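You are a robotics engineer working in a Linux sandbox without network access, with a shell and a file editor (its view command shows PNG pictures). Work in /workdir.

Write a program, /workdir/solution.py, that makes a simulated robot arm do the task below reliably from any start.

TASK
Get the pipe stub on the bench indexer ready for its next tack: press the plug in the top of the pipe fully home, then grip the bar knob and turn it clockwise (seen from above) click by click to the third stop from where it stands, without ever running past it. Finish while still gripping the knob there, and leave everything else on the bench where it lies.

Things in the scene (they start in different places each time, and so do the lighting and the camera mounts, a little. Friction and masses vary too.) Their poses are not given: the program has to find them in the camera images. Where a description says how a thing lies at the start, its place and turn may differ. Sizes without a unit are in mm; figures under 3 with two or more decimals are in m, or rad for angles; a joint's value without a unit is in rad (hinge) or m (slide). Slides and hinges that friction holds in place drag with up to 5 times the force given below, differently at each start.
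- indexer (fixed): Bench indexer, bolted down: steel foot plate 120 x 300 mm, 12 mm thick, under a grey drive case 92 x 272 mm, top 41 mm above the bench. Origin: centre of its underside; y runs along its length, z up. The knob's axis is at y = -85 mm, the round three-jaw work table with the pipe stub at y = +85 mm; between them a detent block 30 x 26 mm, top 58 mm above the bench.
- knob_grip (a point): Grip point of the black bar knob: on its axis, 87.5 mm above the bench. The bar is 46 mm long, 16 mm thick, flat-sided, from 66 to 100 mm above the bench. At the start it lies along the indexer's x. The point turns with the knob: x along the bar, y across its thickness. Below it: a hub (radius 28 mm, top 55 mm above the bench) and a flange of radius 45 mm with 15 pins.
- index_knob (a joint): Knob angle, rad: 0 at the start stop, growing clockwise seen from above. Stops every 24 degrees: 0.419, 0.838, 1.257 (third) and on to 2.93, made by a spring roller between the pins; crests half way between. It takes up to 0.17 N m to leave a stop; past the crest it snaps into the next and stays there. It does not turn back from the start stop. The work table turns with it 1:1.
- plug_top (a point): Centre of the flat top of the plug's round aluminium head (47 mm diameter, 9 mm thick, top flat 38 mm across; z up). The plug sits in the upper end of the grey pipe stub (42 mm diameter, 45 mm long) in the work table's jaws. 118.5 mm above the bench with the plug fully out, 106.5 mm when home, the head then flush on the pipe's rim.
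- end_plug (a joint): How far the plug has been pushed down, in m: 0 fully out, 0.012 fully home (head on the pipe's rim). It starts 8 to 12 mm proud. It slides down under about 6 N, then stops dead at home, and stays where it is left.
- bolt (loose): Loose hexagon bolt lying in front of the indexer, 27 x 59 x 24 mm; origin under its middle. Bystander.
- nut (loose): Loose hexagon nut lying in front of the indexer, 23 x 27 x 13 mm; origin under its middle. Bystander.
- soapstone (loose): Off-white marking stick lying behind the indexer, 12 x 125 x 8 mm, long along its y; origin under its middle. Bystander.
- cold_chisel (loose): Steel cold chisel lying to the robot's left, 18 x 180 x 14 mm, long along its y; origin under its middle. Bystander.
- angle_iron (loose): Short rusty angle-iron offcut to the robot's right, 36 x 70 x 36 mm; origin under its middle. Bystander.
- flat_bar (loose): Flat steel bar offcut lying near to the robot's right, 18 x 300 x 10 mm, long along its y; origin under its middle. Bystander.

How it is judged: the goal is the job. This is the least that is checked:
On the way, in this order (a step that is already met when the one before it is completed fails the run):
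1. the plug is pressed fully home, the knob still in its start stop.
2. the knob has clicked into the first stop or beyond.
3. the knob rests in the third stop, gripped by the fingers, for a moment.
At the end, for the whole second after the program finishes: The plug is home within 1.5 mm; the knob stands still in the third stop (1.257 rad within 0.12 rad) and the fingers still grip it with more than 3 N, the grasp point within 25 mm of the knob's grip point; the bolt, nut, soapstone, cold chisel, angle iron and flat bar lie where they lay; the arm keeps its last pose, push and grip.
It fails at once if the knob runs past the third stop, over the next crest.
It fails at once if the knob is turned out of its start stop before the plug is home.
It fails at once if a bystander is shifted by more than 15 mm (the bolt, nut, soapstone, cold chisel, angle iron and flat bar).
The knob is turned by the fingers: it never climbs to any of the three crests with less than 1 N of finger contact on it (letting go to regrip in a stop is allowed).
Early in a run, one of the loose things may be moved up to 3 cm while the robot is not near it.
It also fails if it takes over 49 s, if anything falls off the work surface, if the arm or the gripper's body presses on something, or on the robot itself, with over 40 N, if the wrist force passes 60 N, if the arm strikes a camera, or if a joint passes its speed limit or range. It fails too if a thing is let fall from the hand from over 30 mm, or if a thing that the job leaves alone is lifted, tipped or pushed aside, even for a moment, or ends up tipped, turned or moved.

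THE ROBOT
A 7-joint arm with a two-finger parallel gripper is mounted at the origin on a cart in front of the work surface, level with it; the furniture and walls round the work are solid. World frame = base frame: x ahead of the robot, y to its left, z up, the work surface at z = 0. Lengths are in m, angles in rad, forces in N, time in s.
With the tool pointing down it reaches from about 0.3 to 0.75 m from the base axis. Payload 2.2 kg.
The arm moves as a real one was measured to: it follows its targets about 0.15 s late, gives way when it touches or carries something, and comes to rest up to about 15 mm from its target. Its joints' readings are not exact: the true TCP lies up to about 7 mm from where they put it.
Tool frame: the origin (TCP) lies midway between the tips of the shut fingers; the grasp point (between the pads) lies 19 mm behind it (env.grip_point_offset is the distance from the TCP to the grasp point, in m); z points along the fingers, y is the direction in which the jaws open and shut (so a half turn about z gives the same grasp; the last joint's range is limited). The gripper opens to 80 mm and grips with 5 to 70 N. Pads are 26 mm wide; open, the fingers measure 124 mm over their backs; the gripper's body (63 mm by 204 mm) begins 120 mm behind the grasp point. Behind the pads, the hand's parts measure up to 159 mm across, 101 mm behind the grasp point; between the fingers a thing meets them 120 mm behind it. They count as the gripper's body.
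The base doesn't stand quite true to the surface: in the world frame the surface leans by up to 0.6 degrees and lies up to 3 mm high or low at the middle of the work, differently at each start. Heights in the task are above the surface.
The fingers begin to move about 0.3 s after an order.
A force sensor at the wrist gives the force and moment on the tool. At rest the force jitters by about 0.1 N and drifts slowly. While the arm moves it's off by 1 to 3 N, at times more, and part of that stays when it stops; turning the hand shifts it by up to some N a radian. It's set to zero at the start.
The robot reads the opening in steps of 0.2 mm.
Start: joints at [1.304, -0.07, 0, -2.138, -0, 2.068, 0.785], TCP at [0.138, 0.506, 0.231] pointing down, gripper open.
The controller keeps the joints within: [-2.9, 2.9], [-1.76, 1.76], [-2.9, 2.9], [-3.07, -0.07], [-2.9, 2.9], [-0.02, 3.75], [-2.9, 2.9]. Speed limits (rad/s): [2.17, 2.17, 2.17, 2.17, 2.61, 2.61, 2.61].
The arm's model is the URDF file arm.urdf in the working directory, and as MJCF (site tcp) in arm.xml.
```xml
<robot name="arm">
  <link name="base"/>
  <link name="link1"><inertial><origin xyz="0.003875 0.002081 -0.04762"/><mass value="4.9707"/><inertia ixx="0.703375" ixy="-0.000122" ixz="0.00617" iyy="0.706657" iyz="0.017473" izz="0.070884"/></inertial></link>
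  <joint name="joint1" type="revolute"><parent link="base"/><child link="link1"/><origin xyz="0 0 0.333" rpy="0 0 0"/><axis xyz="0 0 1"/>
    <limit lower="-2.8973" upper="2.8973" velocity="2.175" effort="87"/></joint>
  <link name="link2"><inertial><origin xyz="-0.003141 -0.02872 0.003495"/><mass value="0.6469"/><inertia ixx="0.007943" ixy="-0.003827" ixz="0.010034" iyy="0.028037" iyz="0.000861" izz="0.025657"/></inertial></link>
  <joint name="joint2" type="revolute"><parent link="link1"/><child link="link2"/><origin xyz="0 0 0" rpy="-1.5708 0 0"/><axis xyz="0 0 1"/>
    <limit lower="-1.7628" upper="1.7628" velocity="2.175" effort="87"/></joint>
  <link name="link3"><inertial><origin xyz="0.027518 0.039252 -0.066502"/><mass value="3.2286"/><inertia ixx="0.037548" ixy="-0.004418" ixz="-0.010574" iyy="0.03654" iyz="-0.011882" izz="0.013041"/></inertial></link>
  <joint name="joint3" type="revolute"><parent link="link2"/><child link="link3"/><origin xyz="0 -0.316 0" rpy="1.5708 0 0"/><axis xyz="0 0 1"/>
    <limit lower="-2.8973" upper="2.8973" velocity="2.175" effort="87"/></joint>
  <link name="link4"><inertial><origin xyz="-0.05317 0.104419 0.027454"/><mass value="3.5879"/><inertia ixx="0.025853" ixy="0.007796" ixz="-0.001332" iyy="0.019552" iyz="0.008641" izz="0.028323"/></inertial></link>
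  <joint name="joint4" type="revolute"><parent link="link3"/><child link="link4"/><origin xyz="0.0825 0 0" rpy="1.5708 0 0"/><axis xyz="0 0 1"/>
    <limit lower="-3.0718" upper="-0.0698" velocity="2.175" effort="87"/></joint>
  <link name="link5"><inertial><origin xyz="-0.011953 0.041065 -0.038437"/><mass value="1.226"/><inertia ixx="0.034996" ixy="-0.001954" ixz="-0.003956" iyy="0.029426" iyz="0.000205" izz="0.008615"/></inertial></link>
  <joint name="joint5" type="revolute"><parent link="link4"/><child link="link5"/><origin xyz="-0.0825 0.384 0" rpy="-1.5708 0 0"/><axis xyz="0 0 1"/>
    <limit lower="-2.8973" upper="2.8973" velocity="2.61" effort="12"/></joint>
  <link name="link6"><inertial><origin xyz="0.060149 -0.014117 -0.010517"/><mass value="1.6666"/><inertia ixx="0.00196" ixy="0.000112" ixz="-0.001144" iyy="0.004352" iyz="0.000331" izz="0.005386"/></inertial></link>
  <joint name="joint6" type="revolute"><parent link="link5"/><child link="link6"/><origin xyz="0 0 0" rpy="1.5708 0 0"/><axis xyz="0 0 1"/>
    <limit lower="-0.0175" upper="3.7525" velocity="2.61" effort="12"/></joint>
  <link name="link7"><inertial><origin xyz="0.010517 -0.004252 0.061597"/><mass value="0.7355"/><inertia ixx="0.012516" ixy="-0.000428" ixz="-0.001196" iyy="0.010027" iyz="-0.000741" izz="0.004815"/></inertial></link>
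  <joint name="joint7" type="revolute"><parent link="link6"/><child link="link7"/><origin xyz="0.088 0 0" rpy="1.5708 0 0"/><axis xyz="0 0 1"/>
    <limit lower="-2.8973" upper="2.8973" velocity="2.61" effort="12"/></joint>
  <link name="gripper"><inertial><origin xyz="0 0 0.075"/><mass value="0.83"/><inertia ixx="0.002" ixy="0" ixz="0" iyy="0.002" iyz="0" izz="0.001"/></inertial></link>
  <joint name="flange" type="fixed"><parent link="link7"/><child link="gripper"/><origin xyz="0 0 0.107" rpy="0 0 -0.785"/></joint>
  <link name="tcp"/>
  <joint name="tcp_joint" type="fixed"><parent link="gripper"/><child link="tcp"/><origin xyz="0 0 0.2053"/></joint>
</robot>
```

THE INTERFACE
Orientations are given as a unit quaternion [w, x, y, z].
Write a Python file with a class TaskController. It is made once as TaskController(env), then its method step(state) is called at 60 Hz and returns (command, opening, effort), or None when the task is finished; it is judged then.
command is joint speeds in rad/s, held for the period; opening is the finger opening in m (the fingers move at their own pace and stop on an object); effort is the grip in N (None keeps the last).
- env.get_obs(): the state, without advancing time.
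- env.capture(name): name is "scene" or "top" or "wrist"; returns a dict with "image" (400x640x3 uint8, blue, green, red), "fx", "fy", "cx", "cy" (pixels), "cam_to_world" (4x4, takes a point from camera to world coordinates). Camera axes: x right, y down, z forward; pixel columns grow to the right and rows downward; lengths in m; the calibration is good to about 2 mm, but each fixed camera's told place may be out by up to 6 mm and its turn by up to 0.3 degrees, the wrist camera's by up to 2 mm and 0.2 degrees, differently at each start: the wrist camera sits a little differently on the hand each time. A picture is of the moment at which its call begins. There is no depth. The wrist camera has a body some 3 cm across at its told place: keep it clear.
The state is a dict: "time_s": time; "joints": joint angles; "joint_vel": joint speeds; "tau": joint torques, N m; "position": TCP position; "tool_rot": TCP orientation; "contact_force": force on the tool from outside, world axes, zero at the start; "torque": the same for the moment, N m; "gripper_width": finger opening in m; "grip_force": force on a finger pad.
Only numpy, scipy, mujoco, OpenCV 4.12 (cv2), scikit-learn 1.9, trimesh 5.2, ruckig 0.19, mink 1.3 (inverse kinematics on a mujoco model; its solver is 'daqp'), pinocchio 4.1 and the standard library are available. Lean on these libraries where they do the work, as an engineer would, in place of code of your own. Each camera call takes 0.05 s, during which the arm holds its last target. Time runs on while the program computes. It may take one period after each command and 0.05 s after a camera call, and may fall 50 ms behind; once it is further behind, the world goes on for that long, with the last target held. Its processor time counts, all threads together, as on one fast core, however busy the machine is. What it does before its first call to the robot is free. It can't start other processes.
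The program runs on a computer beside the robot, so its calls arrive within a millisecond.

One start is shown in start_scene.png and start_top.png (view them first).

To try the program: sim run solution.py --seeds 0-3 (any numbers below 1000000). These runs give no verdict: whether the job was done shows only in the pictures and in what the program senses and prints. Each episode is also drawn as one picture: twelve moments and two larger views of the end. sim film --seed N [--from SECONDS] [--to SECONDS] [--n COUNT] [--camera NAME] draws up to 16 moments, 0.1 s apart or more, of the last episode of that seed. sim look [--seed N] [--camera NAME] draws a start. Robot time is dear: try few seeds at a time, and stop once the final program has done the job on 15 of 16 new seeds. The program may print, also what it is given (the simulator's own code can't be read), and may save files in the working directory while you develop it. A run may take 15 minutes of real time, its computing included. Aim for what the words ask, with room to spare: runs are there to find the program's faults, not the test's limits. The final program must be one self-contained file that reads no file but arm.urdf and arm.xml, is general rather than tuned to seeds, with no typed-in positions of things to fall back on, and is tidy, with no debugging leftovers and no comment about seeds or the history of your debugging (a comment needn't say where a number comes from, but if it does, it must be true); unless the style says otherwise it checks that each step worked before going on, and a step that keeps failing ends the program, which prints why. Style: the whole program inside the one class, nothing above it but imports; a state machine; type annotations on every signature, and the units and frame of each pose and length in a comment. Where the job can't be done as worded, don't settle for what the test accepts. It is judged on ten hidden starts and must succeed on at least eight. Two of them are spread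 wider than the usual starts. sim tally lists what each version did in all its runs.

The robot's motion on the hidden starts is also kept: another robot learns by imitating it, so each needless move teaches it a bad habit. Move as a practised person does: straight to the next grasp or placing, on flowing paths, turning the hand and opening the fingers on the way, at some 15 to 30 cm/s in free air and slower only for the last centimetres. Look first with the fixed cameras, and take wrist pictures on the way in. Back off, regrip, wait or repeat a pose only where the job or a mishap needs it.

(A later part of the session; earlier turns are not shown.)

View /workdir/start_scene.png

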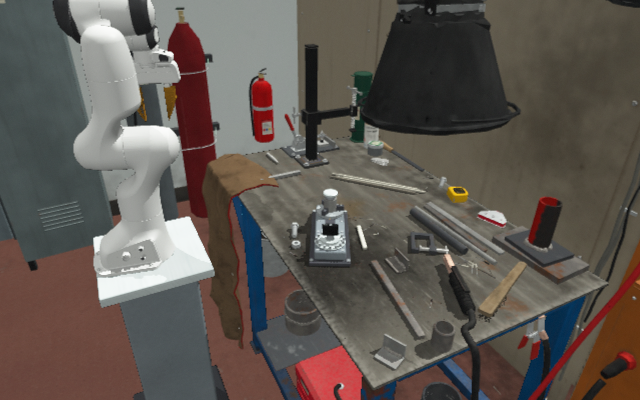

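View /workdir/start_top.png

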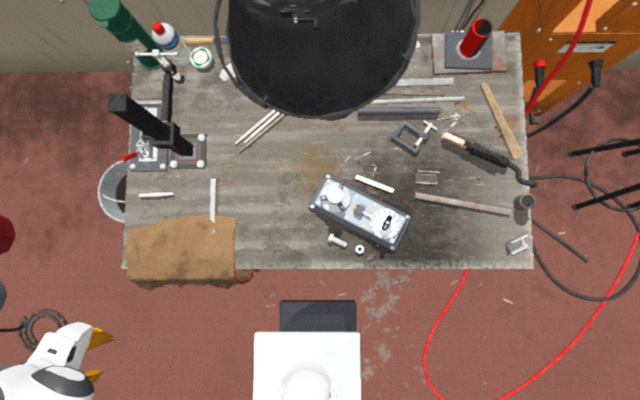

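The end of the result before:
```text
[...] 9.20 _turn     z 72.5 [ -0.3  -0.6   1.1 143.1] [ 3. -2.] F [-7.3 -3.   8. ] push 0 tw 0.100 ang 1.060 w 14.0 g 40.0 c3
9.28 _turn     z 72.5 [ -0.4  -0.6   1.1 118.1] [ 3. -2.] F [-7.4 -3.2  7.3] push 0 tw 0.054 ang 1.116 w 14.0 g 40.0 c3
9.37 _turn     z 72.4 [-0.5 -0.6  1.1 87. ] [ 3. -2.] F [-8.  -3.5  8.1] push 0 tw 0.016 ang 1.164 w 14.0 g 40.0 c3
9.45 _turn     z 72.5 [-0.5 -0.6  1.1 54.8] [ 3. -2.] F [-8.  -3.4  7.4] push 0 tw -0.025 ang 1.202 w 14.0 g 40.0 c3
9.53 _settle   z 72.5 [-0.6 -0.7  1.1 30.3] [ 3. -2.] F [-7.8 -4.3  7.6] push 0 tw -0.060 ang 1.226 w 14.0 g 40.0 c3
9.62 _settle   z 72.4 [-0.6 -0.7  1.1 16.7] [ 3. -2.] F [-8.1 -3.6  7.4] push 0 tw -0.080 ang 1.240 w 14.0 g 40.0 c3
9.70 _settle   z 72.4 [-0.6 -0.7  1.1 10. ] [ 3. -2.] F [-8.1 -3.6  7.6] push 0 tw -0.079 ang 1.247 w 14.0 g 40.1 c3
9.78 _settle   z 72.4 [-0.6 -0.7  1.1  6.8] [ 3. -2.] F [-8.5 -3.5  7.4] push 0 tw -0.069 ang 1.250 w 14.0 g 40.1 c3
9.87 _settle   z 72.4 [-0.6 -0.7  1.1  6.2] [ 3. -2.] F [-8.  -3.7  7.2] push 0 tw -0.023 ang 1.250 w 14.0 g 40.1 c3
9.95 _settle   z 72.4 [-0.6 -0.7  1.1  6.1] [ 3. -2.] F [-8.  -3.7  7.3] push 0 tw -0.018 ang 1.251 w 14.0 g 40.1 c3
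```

View /workdir/pics/film_4_20.png

```bash
cd /workdir; sim film --seed 20 --from 3.3 --to 5.2 --n 12 --camera wrist; python - <<'E'
import pickle,numpy as np
np.set_printoptions(suppress=True,linewidth=200)
L=pickle.load(open('data/r003.pk','rb'))['log']
for l in L[80:400:6]: print('%.2f'%l['time_s'],l['state'][:5],(l['q']*1e3).round(),((l['joints']-l['q'])*1e3).round(),((l['target']-l['q']-l['trim'])*1e3).round(),(l['trim']*1e3).round())
E
```

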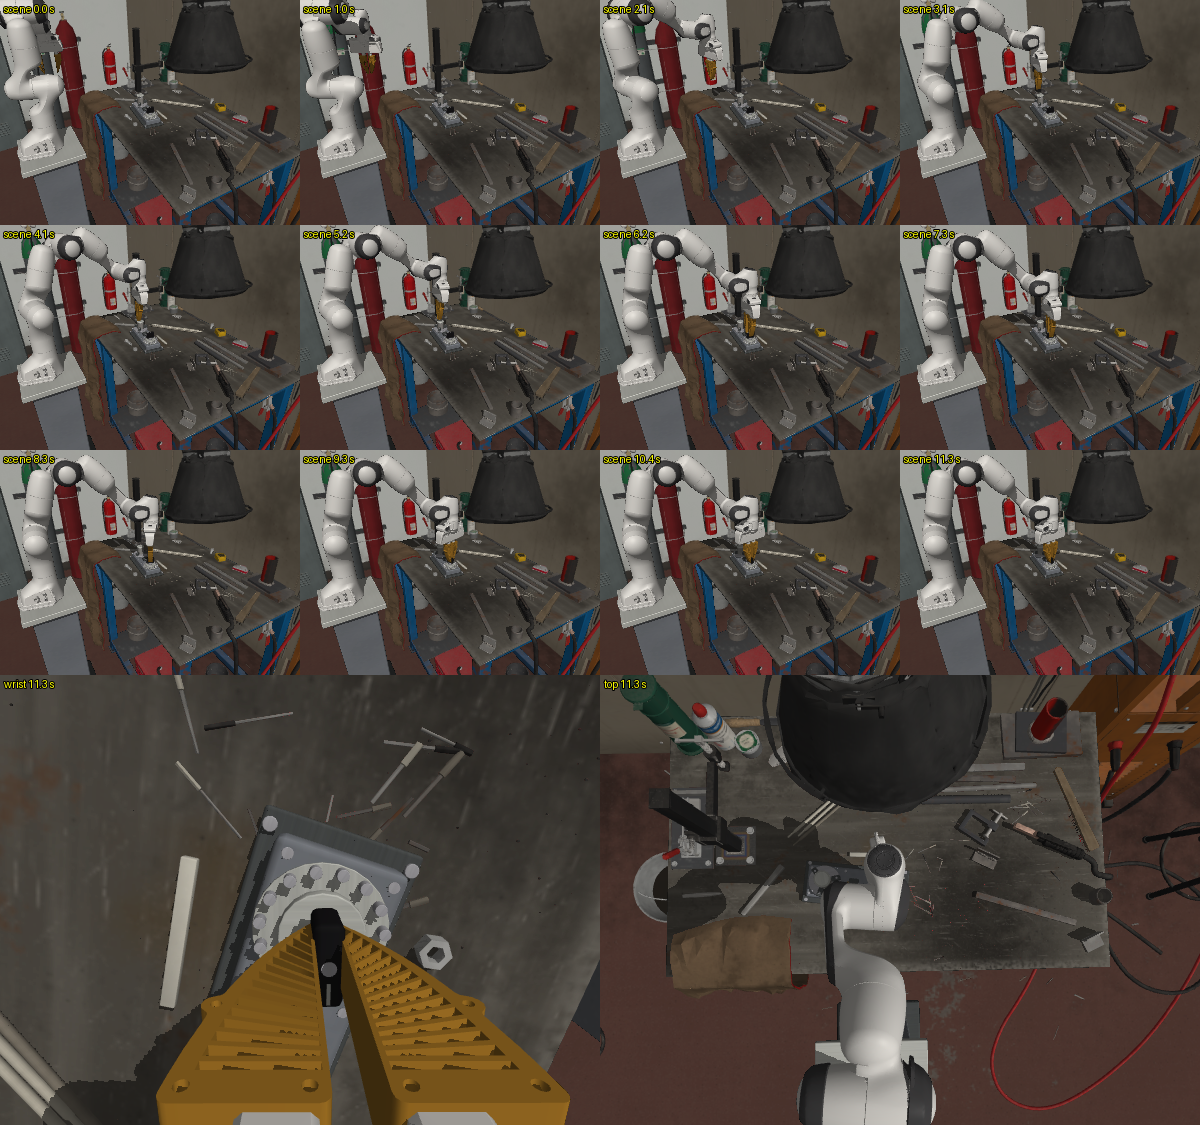

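```text
picture: /workdir/pics/part_0_20.png
1.38 _appr [  762.  -205.    -0. -2303.    -0.  2098.   881.] [104. -15. -14. -12.   0.  -0. -17.] [-16.  10.  -0.  -8.  -0.  26.  11.] [  3. -10.  24.  -9.  -0.  12.  22.]
1.48 _appr [  706.  -193.    -0. -2294.    -0.  2101.   889.] [105. -27. -14. -24.   0.   2. -17.] [-16.  11.  -0.   9.  -0.  26.  11.] [ 2. -8. 27. -6. -0. 11. 23.]
1.58 _appr [  651.  -176.    -0. -2281.    -0.  2106.   897.] [104. -37. -14. -34.   0.  11. -18.] [-16.  11.  -0.  17.  -0.  26.  11.] [ 1. -5. 30. -2. -0.  8. 24.]
1.68 _appr [  598.  -154.    -0. -2264.    -0.  2110.   907.] [103. -48. -12. -34.   0.  16. -19.] [-16.  11.  -0.  17.  -0.  26.  11.] [-1. -1. 30.  1. -0.  4. 24.]
1.78 _appr [  546.  -128.    -0. -2243.    -0.  2115.   918.] [ 99. -57. -10. -34.   0.  12. -21.] [-16.  11.  -0.  17.  -0.  26.  11.] [-2.  3. 30.  3. -0. -0. 25.]
1.88 _appr [  496.   -98.    -0. -2218.    -0.  2120.   931.] [ 95. -62.  -9. -40.   0.   9. -23.] [-16.  11.  -0.  17.  -0.  26.  11.] [-2.  7. 30.  4. -0. -4. 25.]
1.98 _appr [  448.   -64.    -0. -2189.    -0.  2125.   946.] [ 90. -64.  -9. -49.   0.   9. -26.] [-16.  11.  -0.  17.   0.  26.  11.] [-3. 10. 30.  5. -0. -8. 26.]
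2.08 _appr [  403.   -26.    -0. -2156.    -0.  2130.   963.] [ 85. -66.  -8. -56.   0.   8. -29.] [-16.  11.  -0.  17.   0.  26.  11.] [ -3.  12.  30.   6.  -0. -11.  27.]
2.18 _appr [  361.    18.    -0. -2115.    -0.  2133.   981.] [ 79. -72.  -7. -68.   0.   8. -31.] [-16.  11.  -0.  17.   0.  23.  11.] [ -2.  13.  30.   7.  -0. -14.  27.]
2.33 _appr [  328.    74.    -0. -2054.    -0.  2128.  1000.] [ 50. -70.  -5. -79.   0.  16. -27.] [-16.  11.  -0.  17.   0.  13.  11.] [ -1.  12.  30.   8.  -0. -17.  27.]
2.43 _appr [  297.   121.    -0. -2008.    -0.  2129.  1019.] [ 54. -82.  -1. -90.   0.  15. -27.] [-16.  11.  -0.  17.   0.  15.  11.] [  1.  13.  30.  10.  -0. -20.  27.]
2.53 _appr [  270.   163.    -0. -1971.    -0.  2134.  1037.] [ 55. -83.   1. -83.  -0.  10. -23.] [-16.  11.  -0.  17.   0.  25.  11.] [  1.  14.  30.  13.  -0. -23.  26.]
2.63 _appr [  248.   201.    -0. -1941.    -0.  2142.  1053.] [ 49. -74.   1. -67.   0.   2. -21.] [-16.  11.  -0.  17.   0.  26.  11.] [  0.  15.  30.  14.  -0. -26.  24.]
2.78 _appr [  229.   232.    -0. -1921.    -0.  2154.  1065.] [ 27. -38.   1. -27.  -0. -10. -12.] [-16.  11.  -0.  17.   0.  26.  11.] [  0.  14.  30.  13.  -0. -27.  22.]
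2.88 _appr [  215.   259.    -0. -1909.    -0.  2169.  1075.] [ 23. -29.   3. -12.   0. -24. -10.] [-16.  11.  -0.  17.   0.  26.  11.] [  1.  11.  29.  10.  -0. -27.  21.]
2.98 _appr [  207.   280.    -0. -1904.    -0.  2184.  1081.] [ 21. -26.   5.  -2.  -0. -35.  -4.] [-16.  11.  -0.  17.   0.  26.  11.] [  2.   7.  28.   6.  -0. -25.  18.]
3.08 _appr [  202.   296.    -0. -1904.    -0.  2200.  1084.] [ 16. -22.   5.   6.  -0. -38.   2.] [-16.  11.  -0.  16.   0.  26.  11.] [  2.   4.  27.   2.  -0. -22.  16.]
3.18 _appr [  201.   305.    -0. -1907.    -0.  2212.  1086.] [  9. -15.   5.  10.   0. -36.   6.] [-16.  11.  -0.  11.   0.  26.  11.] [  2.   1.  26.  -1.  -0. -19.  13.]
3.28 _appr [  200.   310.    -0. -1910.    -0.  2220.  1086.] [  5.  -5.   5.  13.   0. -32.   8.] [-16.  11.  -0.   5.   0.  26.  11.] [  2.  -2.  25.  -3.  -0. -17.  11.]
3.38 _pres [  200.   314.    -0. -1912.    -0.  2225.  1086.] [  4.   3.   6.  14.   0. -30.   9.] [-16.  11.   0.   1.   0.  26.  11.] [  2.  -2.  25.  -4.  -0. -16.  10.]
3.48 _pres [  200.   318.    -0. -1914.    -0.  2232.  1086.] [  4.   6.   6.  13.   0. -30.   9.] [-16.  11.   0.  -4.   0.  26.  11.] [  2.  -2.  25.  -4.  -0. -16.  10.]
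3.58 _pres [  200.   322.    -0. -1917.    -0.  2238.  1086.] [  4.   4.   6.   9.   0. -32.  10.] [-16.  11.   0.  -9.   0.  26.  11.] [  2.  -2.  25.  -4.  -0. -16.  10.]
3.68 _pres [  200.   326.    -0. -1919.    -0.  2245.  1086.] [  4.   1.   6.   5.   0. -32.  10.] [-16.  15.   0. -14.   0.  28.  11.] [  2.  -2.  25.  -4.  -0. -16.  10.]
3.78 _pres [  200.   330.    -0. -1921.    -0.  2251.  1086.] [  4.  -3.   6.   6.  -0. -37.  10.] [-16.  28.   0. -19.   0.  33.  11.] [  2.  -2.  25.  -4.  -0. -16.  10.]
3.88 _pres [  200.   334.    -0. -1923.    -0.  2258.  1086.] [  4.  -4.   6.   0.  -0. -30.  10.] [-16.  40.   0. -20.   0.  39.  11.] [  2.  -2.  25.  -4.  -0. -16.  10.]
3.98 _pres [  200.   336.    -0. -1924.    -0.  2261.  1086.] [  4.   1.   6.  -3.  -0. -20.  10.] [-16.  51.   0. -21.   0.  44.  11.] [  2.  -2.  25.  -4.  -0. -16.  10.]
4.08 _pres [  200.   336.    -0. -1924.    -0.  2261.  1086.] [  4.  -0.   6.  -5.   0. -20.  10.] [-16.  59.   0. -22.   0.  47.  11.] [  2.  -2.  25.  -4.  -0. -16.  10.]
4.18 _pres [  200.   336.    -0. -1924.    -0.  2261.  1086.] [  4.   0.   6.  -5.   0. -20.  10.] [-16.  65.   0. -23.   0.  50.  11.] [  2.  -2.  25.  -4.  -0. -16.  10.]
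4.28 _pres [  200.   336.    -0. -1924.    -0.  2261.  1086.] [  4.   0.   6.  -5.   0. -20.  10.] [-16.  68.   0. -23.   0.  51.  11.] [  2.  -2.  25.  -4.  -0. -16.  10.]
4.38 _pres [  200.   336.    -0. -1924.    -0.  2261.  1086.] [  4.   1.   6.  -5.   0. -20.  10.] [-16.  69.   0. -23.   0.  52.  11.] [  2.  -2.  25.  -4.  -0. -16.  10.]
4.48 _unlo [  200.   336.    -0. -1924.    -0.  2261.  1086.] [  4.   1.   6.  -5.  -0. -20.  10.] [-16.  62.   0. -23.   0.  49.  11.] [  2.  -2.  25.  -4.  -0. -16.  10.]
4.58 _unlo [  200.   336.    -0. -1924.    -0.  2261.  1086.] [  4.   1.   6.  -5.  -0. -20.  10.] [-16.  25.   0. -19.   0.  32.  11.] [  2.  -2.  25.  -4.  -0. -16.  10.]
4.68 _tran [  200.   336.    -0. -1924.    -0.  2261.  1086.] [  4.  -1.   6.  -4.  -0. -20.  10.] [-16.  11.  -0. -17.   0.  26.  11.] [  2.  -2.  25.  -4.  -0. -16.  10.]
4.78 _tran [  200.   334.    -0. -1923.    -0.  2257.  1086.] [  4.   0.   6.  -5.   0. -16.  10.] [-16.   6.  -0. -15.   0.  19.  11.] [  2.  -2.  25.  -4.  -0. -16.  10.]
4.88 _tran [  198.   324.    -0. -1921.    -0.  2245.  1083.] [ 6.  9.  6. -8. -0. -4. 12.] [-16. -11.  -0. -10.   0.  -5.   6.] [  2.  -2.  25.  -4.  -0. -16.  10.]
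4.98 _tran [  187.   306.    -0. -1922.    -0.  2228.  1072.] [17. 25.  6. -7.  0. 13. 23.] [-16. -11.  -0. -12.   0. -26. -11.] [  2.  -2.  24.  -3.  -0. -16.   9.]
5.08 _tran [  163.   282.    -0. -1931.    -0.  2212.  1049.] [37. 41.  6.  2.  0. 16. 46.] [-16. -11.  -0. -17.   0. -26. -11.] [ -0.  -4.  23.  -2.  -0. -14.   6.]
5.18 _tran [  128.   257.    -0. -1945.    -0.  2202.  1013.] [57. 50.  6. 17.  0.  1. 69.] [-16. -11.  -0. -17.   0. -26. -11.] [ -3.  -7.  22.  -2.  -0. -12.   1.]
5.28 _tran [   86.   235.    -0. -1962.    -0.  2197.   972.] [ 67.  48.   6.  32.  -0. -15.  81.] [-16. -11.  -0. -17.   0. -26. -11.] [-5. -9. 21. -3. -0. -6. -5.]
5.38 _tran [   43.   220.    -0. -1977.    -0.  2197.   929.] [ 64.  37.   4.  37.  -0. -27.  80.] [-16. -11.  -0. -17.   0. -25. -11.] [ -6. -11.  20.  -5.  -0.   1.  -8.]
5.48 _tran [    3.   212.    -0. -1989.    -0.  2202.   888.] [ 55.  21.   2.  32.   0. -34.  70.] [-16. -11.  -0. -17.   0. -15. -11.] [ -5. -11.  19.  -8.  -0.   8. -10.]
5.58 _tran [  -32.   213.    -0. -2001.    -0.  2214.   853.] [ 45.   4.   2.  26.   0. -47.  59.] [-16.  -8.  -0. -17.   0.  10. -11.] [ -1. -10.  19.  -9.  -0.  15.  -9.]
5.73 _tran [  -60.   222.    -0. -2018.    -0.  2240.   825.] [ 23. -11.   2.  21.  -0. -45.  32.] [-16.  10.  -0. -17.   0.  26. -11.] [ 3. -8. 18. -9. -0. 22. -7.]
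5.83 _tran [  -75.   239.    -0. -2035.    -0.  2274.   810.] [ 20. -25.   2.  18.   0. -47.  25.] [-16.  11.  -0. -17.   0.  26. -11.] [ 7. -6. 18. -8. -0. 24. -5.]
5.93 _tran [  -80.   259.    -0. -2047.    -0.  2306.   805.] [ 16. -33.   2.   6.  -0. -45.  17.] [-16.  11.  -0. -17.   0.  26. -11.] [10. -4. 18. -6. -0. 24. -3.]
6.03 _tran [  -81.   277.    -0. -2055.    -0.  2331.   803.] [ 12. -29.   2.  -5.   0. -31.  10.] [-16.  11.  -0. -17.   0.  26. -11.] [10. -3. 17. -1. -0. 22. -2.]
6.13 _tran [  -82.   291.    -0. -2060.    -0.  2351.   802.] [ 11. -19.   2.  -9.   0. -16.   8.] [-16.  11.  -0. -17.   0.  26. -11.] [10. -3. 17.  4. -0. 18. -1.]
6.23 _tran [  -82.   303.    -0. -2063.    -0.  2365.   802.] [ 11. -11.   2.  -7.  -0.  -7.   7.] [-16.  11.  -0. -17.   0.  26. -11.] [ 9. -6. 17.  8. -0. 13. -1.]
6.33 _tran [  -82.   310.    -0. -2065.    -0.  2374.   802.] [11. -7.  2. -5. -0. -2.  8.] [-16.  11.  -0. -17.   0.  26. -11.] [ 8. -8. 16. 11. -0.  8. -2.]
6.43 _tran [  -82.   312.    -0. -2065.    -0.  2378.   802.] [10. -5.  2. -4.  0.  2.  7.] [-16.  11.  -0. -17.   0.  26. -11.] [  6. -10.  16.  13.  -0.   4.  -3.]
6.53 _grip [  -82.   312.    -0. -2065.    -0.  2378.   802.] [ 8. -5.  2. -4.  0.  4.  6.] [-16.  11.  -0. -17.   0.  26. -11.] [  5. -10.  16.  13.  -0.   2.  -4.]
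6.63 _grip [  -82.   312.    -0. -2065.    -0.  2378.   802.] [ 5. -5.  2. -4. -0.  4.  5.] [-16.  11.   0. -17.   0.  26. -11.] [  5. -10.  16.  13.  -0.   2.  -4.]
6.73 _grip [  -82.   312.    -0. -2065.    -0.  2378.   802.] [ 5. -5.  2. -4. -0.  5.  4.] [-16.  11.   0. -17.   0.  26. -11.] [  5. -10.  16.  13.  -0.   2.  -4.]
6.83 _grip [  -82.   312.    -0. -2065.    -0.  2378.   802.] [ 5. -5.  2. -4. -0.  5.  4.] [-16.  11.   0. -17.   0.  26. -11.] [  5. -10.  16.  13.  -0.   2.  -4.]
```

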